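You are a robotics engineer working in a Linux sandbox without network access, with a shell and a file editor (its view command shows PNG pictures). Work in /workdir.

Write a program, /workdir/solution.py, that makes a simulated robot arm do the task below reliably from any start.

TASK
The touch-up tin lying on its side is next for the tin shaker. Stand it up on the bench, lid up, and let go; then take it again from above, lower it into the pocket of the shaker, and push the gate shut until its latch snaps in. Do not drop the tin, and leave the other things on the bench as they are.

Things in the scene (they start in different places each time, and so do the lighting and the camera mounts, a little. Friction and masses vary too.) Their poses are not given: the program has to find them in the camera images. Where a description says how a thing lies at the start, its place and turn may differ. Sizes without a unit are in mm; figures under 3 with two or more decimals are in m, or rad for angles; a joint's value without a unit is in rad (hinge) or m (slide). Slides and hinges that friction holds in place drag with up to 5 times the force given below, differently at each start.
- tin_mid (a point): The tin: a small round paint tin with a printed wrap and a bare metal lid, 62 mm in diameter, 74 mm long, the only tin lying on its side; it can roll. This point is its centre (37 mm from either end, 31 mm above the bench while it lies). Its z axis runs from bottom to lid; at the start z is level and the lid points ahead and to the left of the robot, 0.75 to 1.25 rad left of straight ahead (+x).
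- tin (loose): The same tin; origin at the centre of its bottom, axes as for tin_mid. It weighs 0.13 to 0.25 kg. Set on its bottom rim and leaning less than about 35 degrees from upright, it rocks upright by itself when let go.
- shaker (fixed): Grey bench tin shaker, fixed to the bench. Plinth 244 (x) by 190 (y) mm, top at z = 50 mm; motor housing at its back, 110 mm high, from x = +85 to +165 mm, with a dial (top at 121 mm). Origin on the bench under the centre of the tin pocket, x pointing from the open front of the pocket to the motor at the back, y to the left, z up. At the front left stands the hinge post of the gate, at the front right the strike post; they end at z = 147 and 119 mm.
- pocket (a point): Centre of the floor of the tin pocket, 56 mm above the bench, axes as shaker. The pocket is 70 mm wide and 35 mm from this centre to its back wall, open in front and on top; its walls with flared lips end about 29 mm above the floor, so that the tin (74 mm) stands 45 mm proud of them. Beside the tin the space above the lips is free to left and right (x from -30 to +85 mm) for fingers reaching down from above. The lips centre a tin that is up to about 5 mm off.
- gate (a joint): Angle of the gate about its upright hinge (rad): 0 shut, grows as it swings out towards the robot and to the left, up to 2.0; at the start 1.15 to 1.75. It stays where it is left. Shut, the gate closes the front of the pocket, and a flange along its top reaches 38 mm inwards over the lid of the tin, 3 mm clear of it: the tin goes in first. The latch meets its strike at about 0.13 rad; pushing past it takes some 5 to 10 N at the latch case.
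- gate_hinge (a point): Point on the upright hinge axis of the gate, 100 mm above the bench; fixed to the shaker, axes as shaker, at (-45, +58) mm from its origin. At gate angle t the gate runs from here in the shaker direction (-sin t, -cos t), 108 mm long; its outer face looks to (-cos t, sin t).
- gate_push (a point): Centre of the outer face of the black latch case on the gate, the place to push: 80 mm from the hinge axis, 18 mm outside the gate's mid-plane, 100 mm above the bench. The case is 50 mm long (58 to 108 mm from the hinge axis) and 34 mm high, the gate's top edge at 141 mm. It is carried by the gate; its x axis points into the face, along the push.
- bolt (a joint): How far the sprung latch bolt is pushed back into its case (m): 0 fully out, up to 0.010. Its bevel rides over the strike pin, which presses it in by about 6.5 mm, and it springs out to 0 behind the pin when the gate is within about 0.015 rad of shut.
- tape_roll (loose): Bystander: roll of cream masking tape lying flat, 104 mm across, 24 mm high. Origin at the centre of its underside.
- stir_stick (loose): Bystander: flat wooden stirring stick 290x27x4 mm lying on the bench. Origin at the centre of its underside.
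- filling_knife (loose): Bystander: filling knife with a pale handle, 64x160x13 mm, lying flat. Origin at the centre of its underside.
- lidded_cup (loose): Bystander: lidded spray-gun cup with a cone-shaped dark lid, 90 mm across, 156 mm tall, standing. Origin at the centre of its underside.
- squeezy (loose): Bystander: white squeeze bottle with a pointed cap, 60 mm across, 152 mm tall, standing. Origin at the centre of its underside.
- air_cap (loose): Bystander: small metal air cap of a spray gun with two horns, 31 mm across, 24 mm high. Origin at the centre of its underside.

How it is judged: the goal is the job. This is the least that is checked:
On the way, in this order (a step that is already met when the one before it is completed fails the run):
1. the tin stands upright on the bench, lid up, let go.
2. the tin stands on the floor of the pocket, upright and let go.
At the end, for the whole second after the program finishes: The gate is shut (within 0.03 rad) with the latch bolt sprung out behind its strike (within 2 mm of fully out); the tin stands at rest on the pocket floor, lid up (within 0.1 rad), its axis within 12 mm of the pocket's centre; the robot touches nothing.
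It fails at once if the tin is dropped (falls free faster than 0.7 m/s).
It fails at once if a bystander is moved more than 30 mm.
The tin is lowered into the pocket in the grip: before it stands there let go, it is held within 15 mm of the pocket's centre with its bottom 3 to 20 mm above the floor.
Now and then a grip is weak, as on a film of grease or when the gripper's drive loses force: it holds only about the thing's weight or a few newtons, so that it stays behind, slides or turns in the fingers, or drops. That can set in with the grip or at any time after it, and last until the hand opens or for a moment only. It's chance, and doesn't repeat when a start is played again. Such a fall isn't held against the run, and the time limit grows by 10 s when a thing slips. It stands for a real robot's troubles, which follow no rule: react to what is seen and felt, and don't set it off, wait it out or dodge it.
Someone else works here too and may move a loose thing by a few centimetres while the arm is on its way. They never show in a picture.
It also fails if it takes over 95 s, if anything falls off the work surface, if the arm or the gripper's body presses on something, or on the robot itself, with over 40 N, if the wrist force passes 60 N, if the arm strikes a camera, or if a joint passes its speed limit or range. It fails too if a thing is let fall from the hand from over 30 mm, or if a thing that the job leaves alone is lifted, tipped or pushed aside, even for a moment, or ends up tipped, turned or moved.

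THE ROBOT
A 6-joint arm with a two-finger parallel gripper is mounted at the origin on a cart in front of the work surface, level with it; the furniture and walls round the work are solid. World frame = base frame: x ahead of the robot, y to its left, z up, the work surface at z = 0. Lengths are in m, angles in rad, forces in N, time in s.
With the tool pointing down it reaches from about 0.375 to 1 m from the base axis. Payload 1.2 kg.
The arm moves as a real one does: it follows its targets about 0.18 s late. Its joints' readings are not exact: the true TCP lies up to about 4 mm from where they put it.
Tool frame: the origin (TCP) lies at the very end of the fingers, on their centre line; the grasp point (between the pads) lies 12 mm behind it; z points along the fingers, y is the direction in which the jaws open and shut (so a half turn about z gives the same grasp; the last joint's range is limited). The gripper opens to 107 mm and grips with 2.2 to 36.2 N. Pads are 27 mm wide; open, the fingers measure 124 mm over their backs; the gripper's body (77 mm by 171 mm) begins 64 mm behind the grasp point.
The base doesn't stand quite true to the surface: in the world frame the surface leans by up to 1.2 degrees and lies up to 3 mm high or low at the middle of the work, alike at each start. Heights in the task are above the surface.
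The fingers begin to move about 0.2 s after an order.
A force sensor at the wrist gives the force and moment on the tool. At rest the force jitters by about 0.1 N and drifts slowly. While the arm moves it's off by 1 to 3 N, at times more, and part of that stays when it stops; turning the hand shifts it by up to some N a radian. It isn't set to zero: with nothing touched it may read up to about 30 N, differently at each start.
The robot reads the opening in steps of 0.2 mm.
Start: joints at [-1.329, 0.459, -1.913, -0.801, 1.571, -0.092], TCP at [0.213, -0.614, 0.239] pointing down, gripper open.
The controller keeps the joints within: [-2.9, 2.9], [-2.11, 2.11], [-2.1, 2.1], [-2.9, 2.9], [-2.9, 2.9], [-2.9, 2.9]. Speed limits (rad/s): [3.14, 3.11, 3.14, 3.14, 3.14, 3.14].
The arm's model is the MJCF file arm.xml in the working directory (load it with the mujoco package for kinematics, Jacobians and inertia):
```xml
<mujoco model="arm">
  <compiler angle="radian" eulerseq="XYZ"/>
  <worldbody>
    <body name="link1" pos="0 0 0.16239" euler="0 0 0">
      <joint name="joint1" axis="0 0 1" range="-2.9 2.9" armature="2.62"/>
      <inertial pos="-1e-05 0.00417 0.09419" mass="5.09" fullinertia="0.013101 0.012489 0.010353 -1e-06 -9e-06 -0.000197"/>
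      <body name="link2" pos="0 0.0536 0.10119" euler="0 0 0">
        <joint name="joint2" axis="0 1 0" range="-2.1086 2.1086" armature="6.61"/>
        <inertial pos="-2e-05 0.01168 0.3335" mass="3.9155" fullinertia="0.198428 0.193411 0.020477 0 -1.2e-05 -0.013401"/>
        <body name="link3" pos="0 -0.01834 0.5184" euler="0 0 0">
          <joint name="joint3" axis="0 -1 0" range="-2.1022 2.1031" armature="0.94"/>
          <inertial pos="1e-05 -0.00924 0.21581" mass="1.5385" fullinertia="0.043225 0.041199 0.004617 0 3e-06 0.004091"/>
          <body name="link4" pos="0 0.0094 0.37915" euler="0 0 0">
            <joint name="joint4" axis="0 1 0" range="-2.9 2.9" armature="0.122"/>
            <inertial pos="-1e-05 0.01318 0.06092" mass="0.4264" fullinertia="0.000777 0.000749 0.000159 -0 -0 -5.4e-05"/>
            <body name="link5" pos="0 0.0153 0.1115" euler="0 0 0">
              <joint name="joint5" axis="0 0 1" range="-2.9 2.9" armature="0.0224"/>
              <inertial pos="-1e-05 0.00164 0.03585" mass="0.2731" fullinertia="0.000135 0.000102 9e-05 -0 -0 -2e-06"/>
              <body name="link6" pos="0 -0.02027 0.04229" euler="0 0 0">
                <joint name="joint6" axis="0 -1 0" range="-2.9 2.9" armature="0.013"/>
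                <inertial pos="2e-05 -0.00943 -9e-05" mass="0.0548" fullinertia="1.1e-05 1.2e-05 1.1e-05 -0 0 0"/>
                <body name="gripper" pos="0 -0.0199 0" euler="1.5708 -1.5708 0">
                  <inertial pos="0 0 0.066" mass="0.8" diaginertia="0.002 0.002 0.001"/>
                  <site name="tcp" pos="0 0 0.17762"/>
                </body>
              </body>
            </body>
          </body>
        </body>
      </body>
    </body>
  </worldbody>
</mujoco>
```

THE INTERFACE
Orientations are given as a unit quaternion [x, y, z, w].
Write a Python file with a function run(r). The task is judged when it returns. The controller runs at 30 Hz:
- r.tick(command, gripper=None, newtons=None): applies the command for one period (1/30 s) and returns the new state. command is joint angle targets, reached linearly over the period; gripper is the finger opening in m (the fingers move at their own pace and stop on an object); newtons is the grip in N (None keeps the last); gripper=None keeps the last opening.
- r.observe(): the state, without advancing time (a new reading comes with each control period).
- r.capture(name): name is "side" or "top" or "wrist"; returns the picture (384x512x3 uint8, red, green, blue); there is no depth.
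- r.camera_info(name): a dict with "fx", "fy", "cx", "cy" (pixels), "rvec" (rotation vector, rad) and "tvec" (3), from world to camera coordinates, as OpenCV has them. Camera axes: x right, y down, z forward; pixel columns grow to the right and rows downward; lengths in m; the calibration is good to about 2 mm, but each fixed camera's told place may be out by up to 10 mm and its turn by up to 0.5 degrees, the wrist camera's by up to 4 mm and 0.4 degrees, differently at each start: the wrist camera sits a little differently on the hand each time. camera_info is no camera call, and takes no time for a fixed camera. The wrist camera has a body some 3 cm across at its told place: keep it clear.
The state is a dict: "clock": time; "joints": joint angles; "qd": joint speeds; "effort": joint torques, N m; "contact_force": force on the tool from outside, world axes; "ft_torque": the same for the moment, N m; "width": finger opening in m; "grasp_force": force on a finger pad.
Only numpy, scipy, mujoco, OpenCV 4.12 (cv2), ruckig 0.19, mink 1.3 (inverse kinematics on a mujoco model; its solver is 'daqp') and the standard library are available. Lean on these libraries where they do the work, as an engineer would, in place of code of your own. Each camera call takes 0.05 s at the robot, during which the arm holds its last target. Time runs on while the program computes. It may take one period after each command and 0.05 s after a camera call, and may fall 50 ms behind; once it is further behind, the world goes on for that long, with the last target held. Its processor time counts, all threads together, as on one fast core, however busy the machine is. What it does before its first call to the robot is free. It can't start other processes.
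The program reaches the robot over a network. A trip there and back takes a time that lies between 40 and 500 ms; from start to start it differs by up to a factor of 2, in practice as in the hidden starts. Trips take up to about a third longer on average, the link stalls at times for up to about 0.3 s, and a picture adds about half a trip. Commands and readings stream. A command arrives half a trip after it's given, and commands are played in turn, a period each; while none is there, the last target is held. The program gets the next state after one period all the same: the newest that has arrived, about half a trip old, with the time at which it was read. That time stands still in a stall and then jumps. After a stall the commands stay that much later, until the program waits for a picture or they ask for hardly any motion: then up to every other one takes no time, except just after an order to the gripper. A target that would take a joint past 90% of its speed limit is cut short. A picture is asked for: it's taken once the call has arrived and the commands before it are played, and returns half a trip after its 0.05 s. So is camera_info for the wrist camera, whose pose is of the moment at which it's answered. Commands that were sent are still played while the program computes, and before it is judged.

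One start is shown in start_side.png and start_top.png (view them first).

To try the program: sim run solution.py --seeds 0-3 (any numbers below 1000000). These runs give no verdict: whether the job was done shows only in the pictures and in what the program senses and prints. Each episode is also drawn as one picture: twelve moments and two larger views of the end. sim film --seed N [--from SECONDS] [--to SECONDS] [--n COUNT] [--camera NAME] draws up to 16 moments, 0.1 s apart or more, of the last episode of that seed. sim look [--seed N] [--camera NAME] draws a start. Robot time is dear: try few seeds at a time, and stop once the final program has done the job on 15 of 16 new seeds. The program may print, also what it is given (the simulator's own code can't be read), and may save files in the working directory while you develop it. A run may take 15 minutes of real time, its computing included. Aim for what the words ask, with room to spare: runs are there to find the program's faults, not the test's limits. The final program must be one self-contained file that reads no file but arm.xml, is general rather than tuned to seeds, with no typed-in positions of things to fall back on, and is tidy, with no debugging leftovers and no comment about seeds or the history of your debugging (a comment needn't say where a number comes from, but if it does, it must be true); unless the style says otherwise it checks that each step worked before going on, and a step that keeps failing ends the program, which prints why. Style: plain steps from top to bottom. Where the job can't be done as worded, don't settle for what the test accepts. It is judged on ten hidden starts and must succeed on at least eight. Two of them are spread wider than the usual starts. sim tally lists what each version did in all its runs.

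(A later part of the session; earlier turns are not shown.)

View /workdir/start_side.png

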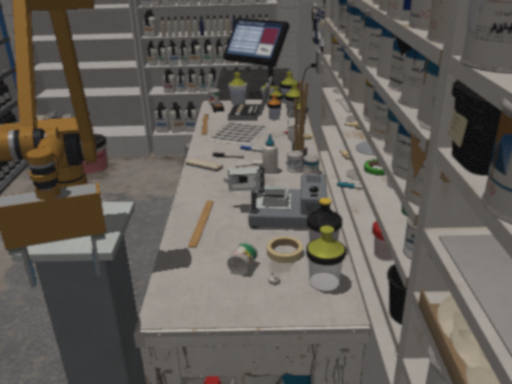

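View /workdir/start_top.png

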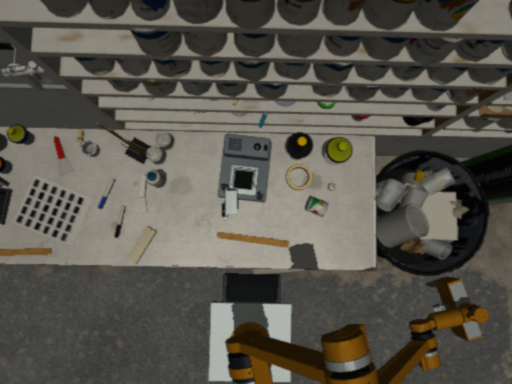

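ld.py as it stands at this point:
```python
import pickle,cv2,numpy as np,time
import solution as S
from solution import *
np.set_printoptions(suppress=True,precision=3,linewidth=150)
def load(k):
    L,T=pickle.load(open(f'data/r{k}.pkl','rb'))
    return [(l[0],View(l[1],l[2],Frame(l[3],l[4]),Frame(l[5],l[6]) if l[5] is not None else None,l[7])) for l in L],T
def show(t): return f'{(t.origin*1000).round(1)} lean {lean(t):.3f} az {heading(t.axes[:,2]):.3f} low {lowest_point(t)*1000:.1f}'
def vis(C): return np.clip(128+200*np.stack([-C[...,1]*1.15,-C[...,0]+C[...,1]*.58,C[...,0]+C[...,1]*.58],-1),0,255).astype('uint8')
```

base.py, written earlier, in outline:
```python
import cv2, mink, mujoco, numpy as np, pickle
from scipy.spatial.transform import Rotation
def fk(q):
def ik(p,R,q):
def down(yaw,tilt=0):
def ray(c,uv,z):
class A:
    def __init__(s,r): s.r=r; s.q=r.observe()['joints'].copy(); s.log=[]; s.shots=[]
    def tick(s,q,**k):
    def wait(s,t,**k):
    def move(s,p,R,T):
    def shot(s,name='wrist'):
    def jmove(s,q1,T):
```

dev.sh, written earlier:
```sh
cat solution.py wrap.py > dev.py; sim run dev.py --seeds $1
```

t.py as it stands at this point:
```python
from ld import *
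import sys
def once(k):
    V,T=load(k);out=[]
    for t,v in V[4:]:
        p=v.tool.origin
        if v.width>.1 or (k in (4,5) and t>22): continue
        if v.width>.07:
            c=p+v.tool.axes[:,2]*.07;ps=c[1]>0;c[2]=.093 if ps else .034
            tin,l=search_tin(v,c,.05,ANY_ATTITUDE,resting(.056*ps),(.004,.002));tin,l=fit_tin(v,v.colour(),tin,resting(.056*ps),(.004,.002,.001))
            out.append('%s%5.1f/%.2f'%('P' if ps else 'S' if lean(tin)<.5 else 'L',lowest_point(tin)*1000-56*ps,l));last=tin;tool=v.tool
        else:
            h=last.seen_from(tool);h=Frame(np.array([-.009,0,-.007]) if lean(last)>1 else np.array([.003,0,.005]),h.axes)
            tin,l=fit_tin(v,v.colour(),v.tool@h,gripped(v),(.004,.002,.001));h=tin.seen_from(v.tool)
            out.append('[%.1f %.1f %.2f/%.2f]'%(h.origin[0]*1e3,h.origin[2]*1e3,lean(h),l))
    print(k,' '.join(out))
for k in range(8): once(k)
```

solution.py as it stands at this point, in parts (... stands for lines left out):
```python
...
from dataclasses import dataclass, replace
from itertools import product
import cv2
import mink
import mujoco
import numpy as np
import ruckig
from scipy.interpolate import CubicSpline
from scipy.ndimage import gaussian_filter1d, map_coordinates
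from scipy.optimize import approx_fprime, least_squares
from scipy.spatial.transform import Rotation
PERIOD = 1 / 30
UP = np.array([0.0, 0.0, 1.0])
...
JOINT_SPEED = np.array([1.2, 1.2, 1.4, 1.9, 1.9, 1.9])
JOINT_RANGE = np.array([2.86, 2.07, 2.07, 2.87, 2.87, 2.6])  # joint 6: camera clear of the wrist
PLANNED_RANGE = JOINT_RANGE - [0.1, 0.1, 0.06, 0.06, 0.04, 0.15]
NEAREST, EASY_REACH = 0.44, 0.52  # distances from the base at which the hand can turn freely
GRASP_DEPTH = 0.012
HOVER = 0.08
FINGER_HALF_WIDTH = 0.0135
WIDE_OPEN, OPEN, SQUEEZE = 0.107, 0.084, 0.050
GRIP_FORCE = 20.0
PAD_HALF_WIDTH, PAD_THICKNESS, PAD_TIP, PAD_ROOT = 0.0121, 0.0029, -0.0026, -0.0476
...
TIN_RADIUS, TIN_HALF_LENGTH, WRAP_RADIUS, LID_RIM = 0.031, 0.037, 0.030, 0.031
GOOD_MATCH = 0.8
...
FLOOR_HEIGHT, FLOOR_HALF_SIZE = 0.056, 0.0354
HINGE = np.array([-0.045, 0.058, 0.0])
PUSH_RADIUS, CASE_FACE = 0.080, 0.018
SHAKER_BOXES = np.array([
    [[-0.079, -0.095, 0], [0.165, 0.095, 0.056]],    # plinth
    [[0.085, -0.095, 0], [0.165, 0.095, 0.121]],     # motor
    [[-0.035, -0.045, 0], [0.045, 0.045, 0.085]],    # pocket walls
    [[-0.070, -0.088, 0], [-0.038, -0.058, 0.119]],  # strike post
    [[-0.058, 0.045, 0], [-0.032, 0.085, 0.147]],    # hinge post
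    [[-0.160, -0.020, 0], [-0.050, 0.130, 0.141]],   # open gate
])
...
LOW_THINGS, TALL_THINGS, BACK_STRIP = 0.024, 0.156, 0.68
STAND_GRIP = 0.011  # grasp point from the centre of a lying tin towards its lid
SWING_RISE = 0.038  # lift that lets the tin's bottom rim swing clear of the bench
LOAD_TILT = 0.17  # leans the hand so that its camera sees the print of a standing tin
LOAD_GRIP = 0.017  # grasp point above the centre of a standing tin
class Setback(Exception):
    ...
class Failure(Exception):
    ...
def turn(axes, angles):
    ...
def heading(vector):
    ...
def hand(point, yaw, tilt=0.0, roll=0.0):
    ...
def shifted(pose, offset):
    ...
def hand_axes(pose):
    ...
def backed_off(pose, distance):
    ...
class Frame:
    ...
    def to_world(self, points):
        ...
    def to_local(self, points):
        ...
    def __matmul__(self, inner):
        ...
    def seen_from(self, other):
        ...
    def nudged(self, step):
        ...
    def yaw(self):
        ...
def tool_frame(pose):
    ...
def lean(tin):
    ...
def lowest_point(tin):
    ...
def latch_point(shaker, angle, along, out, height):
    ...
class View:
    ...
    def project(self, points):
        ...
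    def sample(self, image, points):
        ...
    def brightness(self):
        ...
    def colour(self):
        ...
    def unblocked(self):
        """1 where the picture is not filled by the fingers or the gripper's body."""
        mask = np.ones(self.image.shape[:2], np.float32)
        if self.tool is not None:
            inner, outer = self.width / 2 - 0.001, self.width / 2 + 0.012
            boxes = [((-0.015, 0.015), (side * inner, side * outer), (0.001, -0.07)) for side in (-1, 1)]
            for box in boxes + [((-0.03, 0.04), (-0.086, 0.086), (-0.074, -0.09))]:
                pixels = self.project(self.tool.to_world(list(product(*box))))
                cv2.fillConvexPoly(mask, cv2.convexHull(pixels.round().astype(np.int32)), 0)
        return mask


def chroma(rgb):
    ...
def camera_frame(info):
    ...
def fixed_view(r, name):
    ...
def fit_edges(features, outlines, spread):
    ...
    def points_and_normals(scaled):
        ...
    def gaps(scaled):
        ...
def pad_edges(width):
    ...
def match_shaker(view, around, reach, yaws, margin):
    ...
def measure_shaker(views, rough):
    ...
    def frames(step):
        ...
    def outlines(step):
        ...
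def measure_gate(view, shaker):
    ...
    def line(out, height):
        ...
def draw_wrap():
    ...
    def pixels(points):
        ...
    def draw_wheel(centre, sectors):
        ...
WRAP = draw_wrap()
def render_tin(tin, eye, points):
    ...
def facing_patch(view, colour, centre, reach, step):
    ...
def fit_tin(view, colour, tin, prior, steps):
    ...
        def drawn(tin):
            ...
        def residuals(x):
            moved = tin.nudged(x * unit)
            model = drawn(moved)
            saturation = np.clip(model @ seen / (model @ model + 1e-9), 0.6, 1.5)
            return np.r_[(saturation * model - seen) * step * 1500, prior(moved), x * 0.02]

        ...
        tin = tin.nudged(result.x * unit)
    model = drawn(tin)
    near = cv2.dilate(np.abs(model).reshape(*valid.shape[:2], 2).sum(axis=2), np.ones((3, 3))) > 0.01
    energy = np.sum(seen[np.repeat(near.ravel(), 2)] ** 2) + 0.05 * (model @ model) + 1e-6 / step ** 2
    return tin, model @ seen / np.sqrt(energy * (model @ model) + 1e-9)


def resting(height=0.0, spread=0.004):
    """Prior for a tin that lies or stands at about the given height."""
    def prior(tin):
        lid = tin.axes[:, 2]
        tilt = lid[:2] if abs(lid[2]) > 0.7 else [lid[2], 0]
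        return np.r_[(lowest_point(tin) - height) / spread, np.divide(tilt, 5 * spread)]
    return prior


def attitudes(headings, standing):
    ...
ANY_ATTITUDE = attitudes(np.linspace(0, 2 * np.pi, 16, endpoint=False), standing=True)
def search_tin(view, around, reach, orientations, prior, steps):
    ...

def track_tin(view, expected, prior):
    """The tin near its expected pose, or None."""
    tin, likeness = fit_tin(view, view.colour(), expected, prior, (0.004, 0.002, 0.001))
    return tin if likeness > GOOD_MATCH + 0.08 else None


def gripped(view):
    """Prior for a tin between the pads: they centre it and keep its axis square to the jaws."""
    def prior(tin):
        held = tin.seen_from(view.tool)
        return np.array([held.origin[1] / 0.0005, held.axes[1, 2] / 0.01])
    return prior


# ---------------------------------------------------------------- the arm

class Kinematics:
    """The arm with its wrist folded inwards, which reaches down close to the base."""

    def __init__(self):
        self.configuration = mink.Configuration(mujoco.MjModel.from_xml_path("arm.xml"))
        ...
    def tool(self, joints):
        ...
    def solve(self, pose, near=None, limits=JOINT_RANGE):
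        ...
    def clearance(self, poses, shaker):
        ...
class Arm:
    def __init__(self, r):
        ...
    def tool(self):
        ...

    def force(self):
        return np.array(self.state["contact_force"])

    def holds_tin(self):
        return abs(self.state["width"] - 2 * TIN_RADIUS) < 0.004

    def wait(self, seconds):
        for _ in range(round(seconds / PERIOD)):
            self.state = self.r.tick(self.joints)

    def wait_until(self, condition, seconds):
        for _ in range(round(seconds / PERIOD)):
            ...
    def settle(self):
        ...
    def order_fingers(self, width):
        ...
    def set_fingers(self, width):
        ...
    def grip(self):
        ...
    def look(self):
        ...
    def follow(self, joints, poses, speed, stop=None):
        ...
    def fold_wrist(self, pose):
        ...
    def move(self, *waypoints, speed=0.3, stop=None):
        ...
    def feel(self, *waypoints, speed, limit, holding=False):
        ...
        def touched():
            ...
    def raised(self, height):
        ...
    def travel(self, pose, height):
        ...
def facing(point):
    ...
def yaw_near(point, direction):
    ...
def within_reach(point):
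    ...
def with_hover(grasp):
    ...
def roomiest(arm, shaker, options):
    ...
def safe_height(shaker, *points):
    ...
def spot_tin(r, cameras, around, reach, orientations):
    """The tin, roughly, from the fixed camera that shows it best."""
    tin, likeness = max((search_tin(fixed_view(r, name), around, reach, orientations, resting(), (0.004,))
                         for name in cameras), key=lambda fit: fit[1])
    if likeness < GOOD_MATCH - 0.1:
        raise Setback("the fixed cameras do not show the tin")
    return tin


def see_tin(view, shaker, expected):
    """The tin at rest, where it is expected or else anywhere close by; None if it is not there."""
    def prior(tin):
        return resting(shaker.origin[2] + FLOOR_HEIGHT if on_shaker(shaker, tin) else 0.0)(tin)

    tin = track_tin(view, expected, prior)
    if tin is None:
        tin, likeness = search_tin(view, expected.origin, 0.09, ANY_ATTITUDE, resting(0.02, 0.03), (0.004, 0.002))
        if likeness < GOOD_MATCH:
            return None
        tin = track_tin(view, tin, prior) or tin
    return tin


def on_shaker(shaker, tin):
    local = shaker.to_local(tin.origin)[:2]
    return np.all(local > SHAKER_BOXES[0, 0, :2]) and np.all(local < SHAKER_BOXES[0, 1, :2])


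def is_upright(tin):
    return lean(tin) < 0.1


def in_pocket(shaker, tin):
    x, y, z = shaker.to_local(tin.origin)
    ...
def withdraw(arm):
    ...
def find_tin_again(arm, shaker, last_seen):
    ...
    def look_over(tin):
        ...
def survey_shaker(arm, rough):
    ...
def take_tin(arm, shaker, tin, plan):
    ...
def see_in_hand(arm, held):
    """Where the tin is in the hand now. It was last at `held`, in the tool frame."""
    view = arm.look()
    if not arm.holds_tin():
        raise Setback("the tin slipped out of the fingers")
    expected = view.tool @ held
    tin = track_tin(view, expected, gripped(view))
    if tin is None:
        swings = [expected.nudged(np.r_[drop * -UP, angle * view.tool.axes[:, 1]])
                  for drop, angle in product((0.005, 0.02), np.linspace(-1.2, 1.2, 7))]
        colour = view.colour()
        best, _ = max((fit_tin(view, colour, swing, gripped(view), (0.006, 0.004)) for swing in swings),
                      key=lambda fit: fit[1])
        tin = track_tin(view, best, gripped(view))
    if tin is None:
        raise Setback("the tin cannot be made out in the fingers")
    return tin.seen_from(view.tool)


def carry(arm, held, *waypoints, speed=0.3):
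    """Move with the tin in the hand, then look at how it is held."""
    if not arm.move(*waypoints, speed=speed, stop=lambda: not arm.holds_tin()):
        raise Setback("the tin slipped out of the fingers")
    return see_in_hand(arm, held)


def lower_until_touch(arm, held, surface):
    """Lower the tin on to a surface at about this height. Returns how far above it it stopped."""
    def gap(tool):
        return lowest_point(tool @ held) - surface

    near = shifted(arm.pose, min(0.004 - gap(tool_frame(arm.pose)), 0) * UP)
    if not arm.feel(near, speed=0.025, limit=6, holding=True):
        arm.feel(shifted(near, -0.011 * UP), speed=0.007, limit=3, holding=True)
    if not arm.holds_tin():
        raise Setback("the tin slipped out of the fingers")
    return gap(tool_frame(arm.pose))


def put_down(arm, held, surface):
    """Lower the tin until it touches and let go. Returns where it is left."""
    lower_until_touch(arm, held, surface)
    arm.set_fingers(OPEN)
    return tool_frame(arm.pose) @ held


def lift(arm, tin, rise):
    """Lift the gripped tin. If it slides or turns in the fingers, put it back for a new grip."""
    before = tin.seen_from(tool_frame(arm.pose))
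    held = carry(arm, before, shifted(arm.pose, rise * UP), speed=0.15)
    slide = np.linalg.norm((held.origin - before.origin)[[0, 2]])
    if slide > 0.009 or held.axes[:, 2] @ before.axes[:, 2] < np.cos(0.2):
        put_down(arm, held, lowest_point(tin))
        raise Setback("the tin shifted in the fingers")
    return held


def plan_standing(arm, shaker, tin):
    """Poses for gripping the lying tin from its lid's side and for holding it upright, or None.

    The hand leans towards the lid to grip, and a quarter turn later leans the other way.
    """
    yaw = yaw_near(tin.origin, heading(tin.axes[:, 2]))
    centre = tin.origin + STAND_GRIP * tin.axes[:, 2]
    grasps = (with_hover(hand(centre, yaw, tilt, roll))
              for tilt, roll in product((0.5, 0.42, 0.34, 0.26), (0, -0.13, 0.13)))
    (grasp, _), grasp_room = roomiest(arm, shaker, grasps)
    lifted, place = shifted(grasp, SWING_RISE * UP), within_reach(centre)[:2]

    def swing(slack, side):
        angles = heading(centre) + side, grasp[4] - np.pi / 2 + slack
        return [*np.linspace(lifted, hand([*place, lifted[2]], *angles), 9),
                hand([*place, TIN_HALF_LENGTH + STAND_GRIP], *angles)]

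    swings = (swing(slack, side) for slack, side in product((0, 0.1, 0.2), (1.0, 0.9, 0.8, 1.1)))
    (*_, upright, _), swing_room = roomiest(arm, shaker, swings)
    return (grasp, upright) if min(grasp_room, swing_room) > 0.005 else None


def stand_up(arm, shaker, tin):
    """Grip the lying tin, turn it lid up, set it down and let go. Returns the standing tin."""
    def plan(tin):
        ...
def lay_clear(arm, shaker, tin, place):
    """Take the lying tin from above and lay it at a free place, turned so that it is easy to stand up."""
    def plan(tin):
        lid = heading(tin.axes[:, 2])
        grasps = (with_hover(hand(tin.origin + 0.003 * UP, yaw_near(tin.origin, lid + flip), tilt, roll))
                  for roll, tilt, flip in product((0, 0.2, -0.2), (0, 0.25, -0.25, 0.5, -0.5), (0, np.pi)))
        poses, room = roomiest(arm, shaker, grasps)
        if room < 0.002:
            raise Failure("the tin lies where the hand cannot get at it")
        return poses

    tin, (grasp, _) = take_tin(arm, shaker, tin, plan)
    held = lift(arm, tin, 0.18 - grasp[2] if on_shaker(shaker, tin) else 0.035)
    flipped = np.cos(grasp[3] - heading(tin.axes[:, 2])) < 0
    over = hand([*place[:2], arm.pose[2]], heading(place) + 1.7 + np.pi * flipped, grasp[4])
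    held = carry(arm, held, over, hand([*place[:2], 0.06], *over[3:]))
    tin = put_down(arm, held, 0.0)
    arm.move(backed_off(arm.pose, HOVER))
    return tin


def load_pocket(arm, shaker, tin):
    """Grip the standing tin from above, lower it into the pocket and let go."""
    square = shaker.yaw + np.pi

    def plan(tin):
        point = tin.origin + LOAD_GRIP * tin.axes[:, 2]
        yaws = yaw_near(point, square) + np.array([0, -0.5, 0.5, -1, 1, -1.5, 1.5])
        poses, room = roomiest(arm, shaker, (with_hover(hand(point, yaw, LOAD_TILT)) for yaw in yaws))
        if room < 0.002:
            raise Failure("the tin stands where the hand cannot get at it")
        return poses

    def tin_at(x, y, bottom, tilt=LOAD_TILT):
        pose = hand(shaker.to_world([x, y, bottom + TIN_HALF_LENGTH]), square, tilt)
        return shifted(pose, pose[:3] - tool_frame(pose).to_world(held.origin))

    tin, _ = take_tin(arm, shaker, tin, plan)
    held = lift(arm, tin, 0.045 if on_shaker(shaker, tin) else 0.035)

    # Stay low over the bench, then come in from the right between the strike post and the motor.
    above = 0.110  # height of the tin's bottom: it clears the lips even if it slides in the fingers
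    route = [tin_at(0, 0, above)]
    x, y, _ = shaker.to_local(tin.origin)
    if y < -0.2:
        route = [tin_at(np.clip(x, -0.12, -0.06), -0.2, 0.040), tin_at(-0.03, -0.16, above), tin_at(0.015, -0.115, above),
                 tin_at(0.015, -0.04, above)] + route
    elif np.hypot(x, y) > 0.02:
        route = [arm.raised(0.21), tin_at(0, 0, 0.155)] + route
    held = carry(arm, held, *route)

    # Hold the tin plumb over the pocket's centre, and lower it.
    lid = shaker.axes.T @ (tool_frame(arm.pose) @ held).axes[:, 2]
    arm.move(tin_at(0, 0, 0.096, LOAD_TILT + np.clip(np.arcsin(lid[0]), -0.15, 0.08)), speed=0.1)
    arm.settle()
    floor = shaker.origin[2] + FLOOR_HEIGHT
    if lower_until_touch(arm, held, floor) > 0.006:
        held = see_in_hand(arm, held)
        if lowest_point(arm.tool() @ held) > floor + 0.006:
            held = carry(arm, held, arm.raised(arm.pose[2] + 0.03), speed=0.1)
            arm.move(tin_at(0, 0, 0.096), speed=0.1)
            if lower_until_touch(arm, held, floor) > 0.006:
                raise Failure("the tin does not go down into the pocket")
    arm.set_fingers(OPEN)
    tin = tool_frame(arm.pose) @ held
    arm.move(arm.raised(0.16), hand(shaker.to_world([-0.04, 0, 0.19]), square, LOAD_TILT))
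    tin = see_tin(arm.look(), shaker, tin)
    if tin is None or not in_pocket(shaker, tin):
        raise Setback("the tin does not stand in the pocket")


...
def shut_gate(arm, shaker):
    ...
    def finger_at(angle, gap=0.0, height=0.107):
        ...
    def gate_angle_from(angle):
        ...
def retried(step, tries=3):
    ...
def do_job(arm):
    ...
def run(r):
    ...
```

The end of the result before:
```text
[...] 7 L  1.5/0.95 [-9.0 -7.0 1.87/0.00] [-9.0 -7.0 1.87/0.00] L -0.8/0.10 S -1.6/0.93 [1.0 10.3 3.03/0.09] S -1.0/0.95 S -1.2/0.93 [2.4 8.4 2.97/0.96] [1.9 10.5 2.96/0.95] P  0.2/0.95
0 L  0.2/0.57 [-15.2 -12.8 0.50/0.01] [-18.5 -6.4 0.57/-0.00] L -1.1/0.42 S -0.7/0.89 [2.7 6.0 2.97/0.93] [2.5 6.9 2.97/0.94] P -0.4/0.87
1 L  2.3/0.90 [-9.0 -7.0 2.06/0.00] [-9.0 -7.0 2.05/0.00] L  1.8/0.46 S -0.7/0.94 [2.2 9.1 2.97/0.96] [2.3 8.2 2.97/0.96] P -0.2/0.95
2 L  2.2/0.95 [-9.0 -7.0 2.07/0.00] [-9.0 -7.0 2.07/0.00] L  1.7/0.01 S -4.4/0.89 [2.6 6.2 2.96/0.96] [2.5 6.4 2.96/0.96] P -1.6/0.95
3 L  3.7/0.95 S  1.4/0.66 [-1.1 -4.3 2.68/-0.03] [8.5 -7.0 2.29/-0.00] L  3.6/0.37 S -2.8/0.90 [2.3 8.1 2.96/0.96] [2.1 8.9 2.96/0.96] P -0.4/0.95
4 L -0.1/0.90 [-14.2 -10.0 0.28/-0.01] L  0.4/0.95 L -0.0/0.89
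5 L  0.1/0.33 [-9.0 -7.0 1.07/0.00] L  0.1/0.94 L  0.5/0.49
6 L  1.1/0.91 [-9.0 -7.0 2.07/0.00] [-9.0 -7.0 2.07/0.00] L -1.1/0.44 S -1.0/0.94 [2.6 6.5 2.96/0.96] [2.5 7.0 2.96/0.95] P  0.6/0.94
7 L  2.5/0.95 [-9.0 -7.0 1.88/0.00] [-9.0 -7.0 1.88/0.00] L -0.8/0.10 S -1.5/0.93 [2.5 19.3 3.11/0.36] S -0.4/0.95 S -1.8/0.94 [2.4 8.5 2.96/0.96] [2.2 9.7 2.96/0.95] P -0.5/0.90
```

```bash
cd /workdir; cat > t2.py <<'E'
from ld import *
f=S.fit_tin
def g(view,colour,tin,prior,steps):
    o=f(view,colour,tin,prior,steps);print('   ',show(tin),'->',show(o[0]),'%.2f'%o[1]);return o
S.fit_tin=g
for k in (5,0,4):
    V,T=load(k);v=V[4][1];c=v.tool.origin+v.tool.axes[:,2]*.07;print(c);c[2]=.034
    search_tin(v,c,.05,ANY_ATTITUDE,resting(),(.004,.002))
E
python t2.py
```

```text
[ 0.435 -0.297  0.031]
    [ 449.7 -273.9   34. ] lean 1.571 az -1.571 low 3.0 -> [ 452.6 -280.6   31.1] lean 1.571 az -1.575 low 0.1 0.37
    [ 451.2 -315.    34. ] lean 0.000 az 0.000 low -3.0 -> [ 451.7 -317.9   38.5] lean 0.002 az -1.035 low 1.5 0.34
    [ 454.5 -270.4   34. ] lean 1.571 az -1.571 low 3.0 -> [ 454.9 -270.5   33.2] lean 1.572 az -1.543 low 2.2 0.22
    [ 470.3 -266.    34. ] lean 1.571 az -1.963 low 3.0 -> [ 468.7 -266.6   34.3] lean 1.574 az -2.000 low 3.2 0.31
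    [ 452.6 -280.6   31.1] lean 1.571 az -1.575 low 0.1 -> [ 451.3 -280.8   30.2] lean 1.573 az -1.631 low -0.8 0.40
[ 0.382 -0.201  0.028]
    [ 389.3 -204.5   34. ] lean 1.571 az 1.178 low 3.0 -> [ 393.5 -214.2   32.4] lean 1.566 az 1.477 low 1.2 0.12
    [ 427.1 -216.4   34. ] lean 1.571 az 1.571 low 3.0 -> [ 431.5 -232.7   31.5] lean 1.570 az 1.927 low 0.4 0.04
    [ 401.3 -185.9   34. ] lean 1.571 az -1.963 low 3.0 -> [ 401.7 -189.1   32. ] lean 1.572 az -1.849 low 1.0 0.15
    [ 378.8 -252.2   34. ] lean 3.142 az 0.000 low -3.0 -> [ 367.5 -262.3   37.2] lean 3.141 az 2.620 low 0.2 0.23
    [ 367.5 -262.3   37.2] lean 3.141 az 2.620 low 0.2 -> [ 363.6 -261.8   37. ] lean 3.142 az -0.596 low -0.0 0.44
[ 0.51  -0.295  0.03 ]
    [ 547.4 -268.8   34. ] lean 1.571 az -2.356 low 3.0 -> [ 547.9 -269.    32.4] lean 1.570 az -2.366 low 1.4 0.54
    [ 534.9 -369.8   34. ] lean 3.142 az 0.000 low -3.0 -> [ 521.8 -362.7   37.1] lean 3.142 az 2.930 low 0.1 0.67
    [ 533.  -266.1   34. ] lean 1.571 az -1.963 low 3.0 -> [ 533.2 -264.4   34.6] lean 1.576 az -1.935 low 3.4 0.44
    [ 551.1 -310.6   34. ] lean 1.571 az 1.178 low 3.0 -> [ 551.2 -314.    31.8] lean 1.574 az 1.410 low 0.6 0.65
    [ 521.8 -362.7   37.1] lean 3.142 az 2.930 low 0.1 -> [ 529.3 -364.6   37.1] lean 3.141 az 2.980 low 0.1 0.88
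```

```bash
cd /workdir; sed -i 's/((-0.03, 0.04), (-0.086, 0.086), (-0.074, -0.09))/((-0.024, 0.024), (-0.086, 0.086), (-0.094, -0.1))/' solution.py
sed -i 's/c=p+v.tool.axes\[:,2\]\*.07;/c=p+v.tool.axes[:,2]*.06;/; s/ANY_ATTITUDE,resting(.056\*ps),/ANY_ATTITUDE,resting(.056*ps,.03),/' t.py
OMP_NUM_THREADS=1 python t.py; cp solution.py s_new.py; python - <<'E'
s=open('solution.py').read()
s=s.replace("saturation = np.clip(model @ seen / (model @ model + 1e-9), 0.6, 1.5)","saturation = np.clip(np.sqrt(seen[model != 0] @ seen[model != 0] / (model @ model + 1e-9)), 0.6, 1.5)")
open('solution.py','w').write(s)
E
OMP_NUM_THREADS=1 python t.py; cp s_new.py solution.py
```

```text
0 L  4.3/0.94 [-6.9 -7.7 2.11/0.96] [-9.3 -5.0 2.09/0.96] S -2.9/0.95 S -1.2/0.88 [2.7 6.0 2.97/0.93] [2.7 5.8 2.97/0.94] P -0.3/0.92
1 L  2.8/0.95 [-7.8 -8.1 2.01/0.96] [-11.6 -3.9 1.99/0.96] S -3.2/0.96 S -0.5/0.93 [2.2 9.0 2.97/0.96] [2.7 6.4 2.98/0.96] P -4.1/0.95
2 L  1.7/0.97 [-7.7 -7.9 2.09/0.97] [-9.2 -6.2 2.08/0.96] S -4.1/0.96 S -5.2/0.92 [2.4 6.8 2.96/0.96] [2.8 5.1 2.97/0.96] P -2.3/0.95
3 L  5.4/0.97 L  2.8/0.96 [-6.9 -6.9 2.10/0.95] [-10.8 -2.4 2.08/0.96] S -2.3/0.96 S -0.9/0.94 [2.9 5.2 2.97/0.96] [2.7 6.0 2.97/0.96] P -0.7/0.95
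4 L  3.3/0.95 [-8.8 -7.5 2.08/0.97] L  2.8/0.95 L  3.1/0.96
5 L  2.2/0.94 [-7.8 -7.6 2.10/0.95] L -1.0/0.94 L  2.4/0.94
6 L  3.4/0.96 [-10.8 -10.4 2.03/0.96] [-11.6 -9.5 2.03/0.95] S -1.1/0.96 S -0.1/0.93 [2.7 5.7 2.97/0.96] [2.8 4.8 2.97/0.95] P  0.1/0.94
7 L -0.7/0.97 [-7.5 -11.1 1.88/0.96] [-14.0 -4.8 1.82/0.97] S -1.8/0.95 S -1.3/0.94 [1.5 14.4 3.03/0.40] S -1.0/0.95 S -1.6/0.93 [2.7 6.7 2.97/0.96] [2.6 7.1 2.97/0.95] P -1.2/0.95
0 L  3.6/0.95 [-6.7 -7.9 2.11/0.96] [-10.1 -4.0 2.09/0.96] S -2.2/0.95 S -0.7/0.89 [2.7 6.1 2.97/0.93] [2.7 6.0 2.97/0.94] P -0.2/0.92
1 L  3.0/0.95 [-7.7 -8.1 2.02/0.96] [-12.0 -3.6 1.99/0.96] S -3.5/0.96 S -1.0/0.93 [2.3 8.3 2.97/0.96] [2.6 7.2 2.97/0.96] P -4.4/0.95
2 L  2.6/0.96 [-8.0 -7.7 2.09/0.97] [-9.6 -5.7 2.09/0.96] S -4.3/0.96 S -4.4/0.93 [2.5 6.1 2.97/0.96] [2.4 6.7 2.97/0.96] P -4.2/0.95
3 L  5.2/0.97 L  2.0/0.96 [-6.8 -6.9 2.10/0.96] [-8.5 -4.7 2.10/0.95] S -3.0/0.96 S -1.1/0.94 [2.6 6.3 2.97/0.96] [2.6 6.5 2.97/0.96] P -1.6/0.94
4 L  2.6/0.96 [-8.4 -7.8 2.08/0.97] L -0.6/0.95 L  2.9/0.96
5 L  1.7/0.94 [-7.0 -8.4 2.11/0.95] L -0.6/0.94 L  1.9/0.94
6 L  3.4/0.96 [-11.4 -10.0 2.03/0.96] [-12.5 -8.6 2.02/0.95] S -2.9/0.96 S -1.6/0.93 [2.7 5.6 2.97/0.96] [2.9 4.3 2.97/0.95] P -1.2/0.94
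7 L -0.8/0.96 [-7.6 -11.0 1.88/0.96] [-14.0 -4.8 1.82/0.97] S -1.5/0.95 S -1.4/0.94 [2.0 15.8 2.96/-0.05] S -0.4/0.95 S -3.4/0.92 [2.6 7.5 2.97/0.95] [2.7 6.4 2.97/0.95] P  0.3/0.95
```

```bash
cd /workdir; python - <<'E'
s=open('solution.py').read()
def rep(a,b):
    global s
    assert s.count(a)==1,(a,s.count(a));s=s.replace(a,b)
rep("def resting(height=0.0, spread=0.004):","def resting(height=0.0, spread=0.0007):")
rep("np.divide(tilt, 5 * spread)]","np.divide(tilt, 10 * spread)]")
rep("resting(shaker.origin[2] + FLOOR_HEIGHT if on_shaker(shaker, tin) else 0.0)(tin)","resting(surface_under(shaker, tin))(tin)")
rep("resting(0.02, 0.03)","resting(0.02, 0.02)")
rep("def is_upright",'''def surface_under(shaker, tin):
    return shaker.origin[2] + FLOOR_HEIGHT * on_shaker(shaker, tin)


def is_upright''')
a=s.index("def gripped");b=s.index("# ---------------------------------------------------------------- the arm")
s=s[:a]+'''def gripped(view, before):
    """Prior for a tin between the pads: they centre it and keep its axis square to the jaws.

    It is most likely still where it was before, but a slip of any size is allowed for.
    """
    def prior(tin):
        held = tin.seen_from(view.tool)
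        slip = (held.origin - before.origin)[[0, 2]] / 0.002
        return np.r_[held.origin[1] / 0.0005, held.axes[1, 2] / 0.01, 3 * np.tanh(slip / 2)]
    return prior


'''+s[b:]
rep('''    expected = view.tool @ held
    tin = track_tin(view, expected, gripped(view))''','''    expected, prior = view.tool @ held, gripped(view, held)
    tin = track_tin(view, expected, prior)''')
s=s.replace("gripped(view), (0.006","prior, (0.006").replace("best, gripped(view))","best, prior)")
rep('''    def wait(self, seconds):''','''    def grips_firmly(self):
        return self.state["grasp_force"] > 0.6 * GRIP_FORCE

    def wait(self, seconds):''')
a=s.index("def carry(");b=s.index("def plan_standing")
s=s[:a]+'''def lower_until_touch(arm, held, surface):
    """Lower the tin on to a surface at about this height. Returns how far above it it stopped."""
    def gap():
        return lowest_point(tool_frame(arm.pose) @ held) - surface

    near = shifted(arm.pose, min(0.005 - gap(), 0) * UP)
    if not arm.feel(near, speed=0.025, limit=6, holding=True):
        arm.feel(shifted(near, -0.013 * UP), speed=0.007, limit=3, holding=True)
    if not arm.holds_tin():
        raise Setback("the tin slipped out of the fingers")
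    return gap()


def put_down(arm, held, surface):
    """Lower the tin until it touches and let go. Returns where it is left."""
    lower_until_touch(arm, held, surface)
    arm.set_fingers(OPEN)
    return tool_frame(arm.pose) @ held


def carry(arm, held, *waypoints, speed=0.3, ground=None):
    """Move with the tin in the hand, then look at how it is held.

    If the grip weakens while the tin is still low over the ground, it is set down there.
    """
    def weak_and_low():
        return (ground is not None and not arm.grips_firmly()
                and lowest_point(tool_frame(arm.pose) @ held) < ground + 0.05)

    arrived = arm.move(*waypoints, speed=speed, stop=lambda: not arm.holds_tin() or weak_and_low())
    if not arm.holds_tin():
        raise Setback("the tin slipped out of the fingers")
    if not arrived:
        arm.settle()
        put_down(arm, held, ground)
        raise Setback("the grip went weak")
    return see_in_hand(arm, held)


def lift(arm, tin, rise):
    """Lift the gripped tin. If it slides or turns in the fingers, put it back for a new grip."""
    before, ground = tin.seen_from(tool_frame(arm.pose)), lowest_point(tin)
    held = carry(arm, before, shifted(arm.pose, rise * UP), speed=0.15, ground=ground)
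    slide = np.linalg.norm((held.origin - before.origin)[[0, 2]])
    if slide > 0.009 or held.axes[:, 2] @ before.axes[:, 2] < np.cos(0.2):
        put_down(arm, held, ground)
        raise Setback("the tin shifted in the fingers")
    return held


'''+s[b:]
rep("held = carry(arm, held, *route)","held = carry(arm, held, *route, ground=shaker.origin[2])")
rep("tin = put_down(arm, held, 0.0)","tin = put_down(arm, held, shaker.origin[2])")
rep("lower_until_touch(arm, held, floor) > 0.006:\n        held","lower_until_touch(arm, held, floor) > 0.009:\n        held")
rep("> floor + 0.006","> floor + 0.009")
rep("lower_until_touch(arm, held, floor) > 0.006:","lower_until_touch(arm, held, floor) > 0.009:")
rep("orientations, resting(), (0.004,))","orientations, resting(0.0, 0.002), (0.004,))")
open('solution.py','w').write(s)
E
sed -i "s/width=s.w)/width=s.w,grasp_force=20)/" mock.py
sed -i 's/gripped(v)/gripped(v,h)/' t.py; OMP_NUM_THREADS=1 python t.py;  OMP_NUM_THREADS=1 python mock.py 40 | cut -c1-250; sh dev.sh 4-5 | grep -v "feel False"
```

```text
0 L  0.3/0.96 [-8.1 -6.6 2.10/0.96] [-8.5 -6.4 2.09/0.95] S -0.1/0.95 S -0.0/0.87 [2.9 5.1 2.97/0.93] [2.9 5.0 2.97/0.94] P  0.0/0.92
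1 L  0.6/0.96 [-8.7 -7.1 2.01/0.96] [-9.2 -6.7 2.01/0.96] S -0.3/0.96 S -0.0/0.94 [3.0 5.1 2.98/0.95] [2.9 5.2 2.99/0.96] P  0.1/0.95
2 L  0.5/0.97 [-8.5 -7.1 2.08/0.97] [-9.1 -6.4 2.08/0.96] S -0.2/0.96 S -0.1/0.90 [2.8 5.0 2.97/0.96] [2.8 4.9 2.97/0.96] P -0.4/0.91
3 L  1.0/0.97 L  0.4/0.97 [-7.4 -6.3 2.10/0.96] [-8.2 -5.5 2.09/0.95] S -0.2/0.95 S  0.0/0.94 [2.8 5.2 2.97/0.96] [2.9 5.2 2.97/0.96] P  0.1/0.94
4 L  0.5/0.96 [-8.8 -7.3 2.08/0.97] L -0.2/0.96 L  0.3/0.96
5 L -0.2/0.95 [-8.3 -7.2 2.10/0.95] L -0.2/0.94 L  0.1/0.95
6 L  0.2/0.97 [-10.6 -10.0 2.04/0.96] [-10.9 -9.2 2.05/0.95] S -0.1/0.96 S -0.1/0.93 [2.8 4.9 2.97/0.96] [2.8 4.8 2.97/0.95] P  0.0/0.94
7 L -0.4/0.96 [-9.8 -8.5 1.86/0.96] [-10.6 -7.9 1.86/0.97] S -0.2/0.95 S -0.1/0.94 [2.9 5.2 3.04/0.18] S -0.0/0.95 S -0.1/0.91 [3.0 5.1 2.98/0.95] [3.0 5.1 2.98/0.95] P -0.0/0.95
slip 0 bad 0 [44.575       1.90268379  0.74626298] [54.36666667  1.92692265  0.80972133]
slip 1 bad 0 [56.47083333  1.90328032  0.74609695] [78.4         1.92456488  0.79163072]
seed 4: ran (47.38 s, 1.1 s of it while the program computed)
  peaks (forces smoothed over 0.04 s; joint_speed as a share of its limit): {'wrist_N': 20.55, 'joint_speed': 0.61}
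  printed:
      0.6 spot_tin ([ 431.8 -306.3   32.2] lean 1.558 az 1.26 yaw -0.288) like 0.93
      5.8 measure_shaker ([636.5 112.7   1.5] lean 0.000 az 0.00 yaw -0.206) ([  69.7   -7.5 -160.3] lean 0.262 az -3.12 yaw 1.578) 
      8.6 see_tin ([ 442.4 -309.3   32. ] lean 1.571 az 1.23 yaw -0.336) like 0.94
     12.5 see_in_hand ([-8.7 -0.1 -6.3] lean 2.084 az -0.00 yaw 0.769) like 0.95
     14.5 see_in_hand ([-8.4 -0.1 -5.9] lean 2.102 az -0.00 yaw 0.779) like 0.92
     16.9 feel True [ 446.038 -298.951   48.968]
     16.9 lower_until_touch -0.0003 
     19.3 see_tin ([ 446.3 -298.    37.5] lean 0.044 az -2.09 yaw -0.038) like 0.87
     23.1 see_tin ([ 448.7 -297.5   38.2] lean 0.037 az -3.03 yaw -0.035) like 0.87
     27.0 see_in_hand ([3.  0.1 5.2] lean 2.989 az -3.14 yaw 2.988) like 0.92
     29.8 see_in_hand ([3.2 0.1 5.3] lean 2.980 az -3.12 yaw 2.989) like 0.91
     32.9 feel True [636.859 112.57  116.908]
     32.9 lower_until_touch 0.0047 
     34.8 see_tin ([637.7 112.1  94.5] lean 0.000 az -2.68 yaw -0.060) like 0.90
     36.7 measure_gate 1.5000 
     44.0 feel True [560.71  106.634 108.534]
     46.0 measure_gate 0.0030 
    Done: the tin stands in the pocket and the gate is latched.
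    saved 9
seed 5: ran (46.26 s, 0.37 s of it while the program computed)
  peaks (forces smoothed over 0.04 s; joint_speed as a share of its limit): {'wrist_N': 21.59, 'joint_speed': 0.61}
  printed:
      0.6 spot_tin ([ 506.3 -303.9   31. ] lean 1.569 az 1.04 yaw -0.527) like 0.89
      5.7 measure_shaker ([630.1 154.4   0.4] lean 0.000 az 0.00 yaw -0.103) ([  67.9   -9.1 -158.7] lean 0.264 az -3.14 yaw 1.570) 
      8.6 see_tin ([ 509.5 -302.7   31.6] lean 1.567 az 1.05 yaw -0.509) like 0.96
     12.5 see_in_hand ([-9.   0.  -6.3] lean 2.081 az -0.00 yaw 0.782) like 0.97
     14.5 see_in_hand ([-8.9 -0.1 -5.9] lean 2.095 az 0.00 yaw 0.769) like 0.96
     17.0 feel True [ 514.944 -293.125   47.679]
     17.0 lower_until_touch -0.0012 
     18.8 see_tin ([ 514.5 -293.1   37.3] lean 0.001 az -2.42 yaw 0.007) like 0.95
     22.3 see_tin ([ 515.8 -292.4   37.4] lean 0.001 az -1.81 yaw 0.006) like 0.93
     26.2 see_in_hand ([2.7 0.1 5. ] lean 2.981 az -3.13 yaw 3.030) like 0.95
     29.1 see_in_hand ([2.7 0.2 5.2] lean 2.983 az -3.13 yaw 3.017) like 0.95
     32.1 feel True [629.995 154.205 115.866]
     32.1 lower_until_touch 0.0050 
     33.9 see_tin ([631.3 154.3  93.4] lean 0.002 az -1.91 yaw 0.015) like 0.94
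     35.9 measure_gate 1.1610 
     42.8 feel True [554.914 140.684 107.393]
     44.9 measure_gate 0.0030 
    Done: the tin stands in the pocket and the gate is latched.
    saved 8
seed 4 drawn, picture: /workdir/pics/film_15_4.png
seed 5 drawn, picture: /workdir/pics/film_15_5.png
2 run
```

```bash
cd /workdir; python -c "
from ld import *
from base import fk
for k,a in ((9,31.9),(8,31.1)):
  V,T=load(k)
  for q,s in T[::2]:
    if a<s['clock']<a+1.8: print(round(s['clock'],2),round(fk(q)[0][2]*1000,1),round(fk(s['joints'])[0][2]*1000,1),s['contact_force'].round(1),s['width'].round(4) if 0 else round(s['width'],4))
V,T=load(9);vs=[v for t,v in V[7:12]][:4]
cv2.imwrite('pics/a.png',np.vstack([np.hstack([v.image[...,::-1] for v in vs]),np.hstack([vis(v.colour()*2)*v.unblocked()[...,None].astype('uint8') for v in vs])]))
"
```

View /workdir/pics/a.png

```text
31.95 108.2 113.8 [-11.6   1.5  -5.4] 0.0616
32.02 106.7 112.0 [-11.7   2.   -5.2] 0.0616
32.08 105.7 110.5 [-12.    1.4  -5.4] 0.0616
32.15 105.4 108.9 [-12.    1.8  -6.1] 0.0616
32.23 105.3 107.3 [-12.1   1.5  -5.7] 0.0616
32.29 105.3 106.2 [-12.    1.7  -5.9] 0.0616
32.35 105.3 105.7 [-11.8   1.8  -5.8] 0.0616
32.42 105.3 105.5 [-12.    1.8  -5.9] 0.0616
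32.49 105.2 105.5 [-12.    1.8  -6. ] 0.0616
32.55 104.9 105.4 [-12.1   1.9  -5.9] 0.0616
32.62 104.5 105.4 [-11.9   1.9  -5.8] 0.0616
32.69 104.0 105.3 [-12.2   2.   -5.9] 0.0616
32.75 103.5 105.1 [-12.3   2.   -4.3] 0.0616
32.83 103.9 105.0 [-13.3   2.3  -1.5] 0.0616
32.89 105.1 105.0 [-13.9   2.6   0.4] 0.0616
32.98 105.1 105.0 [-14.1   2.7   1.6] 0.0616
33.05 105.1 104.9 [-13.7   2.6   1.1] 0.0616
33.12 105.1 105.0 [-13.5   2.5   0.6] 0.0616
33.18 105.1 104.8 [-11.8   2.1  -4.5] 0.0651
33.25 105.1 104.7 [-11.8   1.6  -4. ] 0.0761
33.33 105.1 104.7 [-12.    1.9  -4.2] 0.0824
33.38 105.3 104.7 [-12.    1.6  -4.2] 0.0835
33.45 107.2 104.7 [-12.1   1.8  -4.1] 0.084
33.52 111.8 104.8 [-11.8   1.7  -4.1] 0.084
33.59 119.4 105.0 [-12.2   1.8  -4.6] 0.084
33.65 129.9 106.1 [-12.    1.9  -4.6] 0.084
31.12 109.4 115.1 [  3.7 -14.7  -3.6] 0.0616
31.19 107.7 113.4 [  3.9 -15.   -3.7] 0.0616
31.26 106.1 111.7 [  3.8 -15.1  -3.7] 0.0616
31.32 104.9 110.1 [  4.3 -15.   -3.4] 0.0616
31.39 104.2 108.4 [  4.1 -14.8  -3.8] 0.0616
31.46 104.0 106.8 [  4.2 -15.   -3.9] 0.0616
31.52 104.0 105.5 [  4.2 -15.1  -3.6] 0.0616
31.59 104.0 104.7 [  3.8 -15.1  -3.9] 0.0616
31.66 104.0 104.4 [  2.9 -14.9  -1.1] 0.0616
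31.73 104.0 104.5 [  2.9 -15.   -1. ] 0.0616
31.79 103.7 104.5 [  2.9 -14.9  -1.1] 0.0616
31.86 103.4 104.4 [  2.8 -14.8  -0.3] 0.0616
31.93 102.9 104.4 [  2.3 -14.7   0.4] 0.0616
31.99 102.4 104.4 [  1.9 -14.7   1.5] 0.0616
32.05 103.5 104.4 [  1.5 -14.6   3.1] 0.0616
32.16 104.0 104.3 [  0.7 -14.3   5.8] 0.0616
32.23 104.0 104.3 [  0.6 -14.4   6. ] 0.0616
32.29 104.0 104.3 [  0.9 -14.5   5.4] 0.0616
32.35 104.0 104.3 [  0.9 -14.4   4.9] 0.0616
32.42 104.0 103.7 [  3.8 -15.2  -2.3] 0.0689
32.49 104.0 103.6 [  3.9 -15.   -2. ] 0.0802
32.56 104.0 103.6 [  3.9 -14.9  -2.2] 0.0831
32.62 104.3 103.6 [  3.8 -15.   -2.2] 0.0838
32.69 106.1 103.6 [  3.8 -15.   -2.1] 0.084
32.75 110.8 103.7 [  3.9 -15.   -2.2] 0.084
32.82 118.3 103.8 [  4.1 -15.   -2.6] 0.084
32.89 128.9 105.0 [  3.9 -15.2  -3.2] 0.084
```

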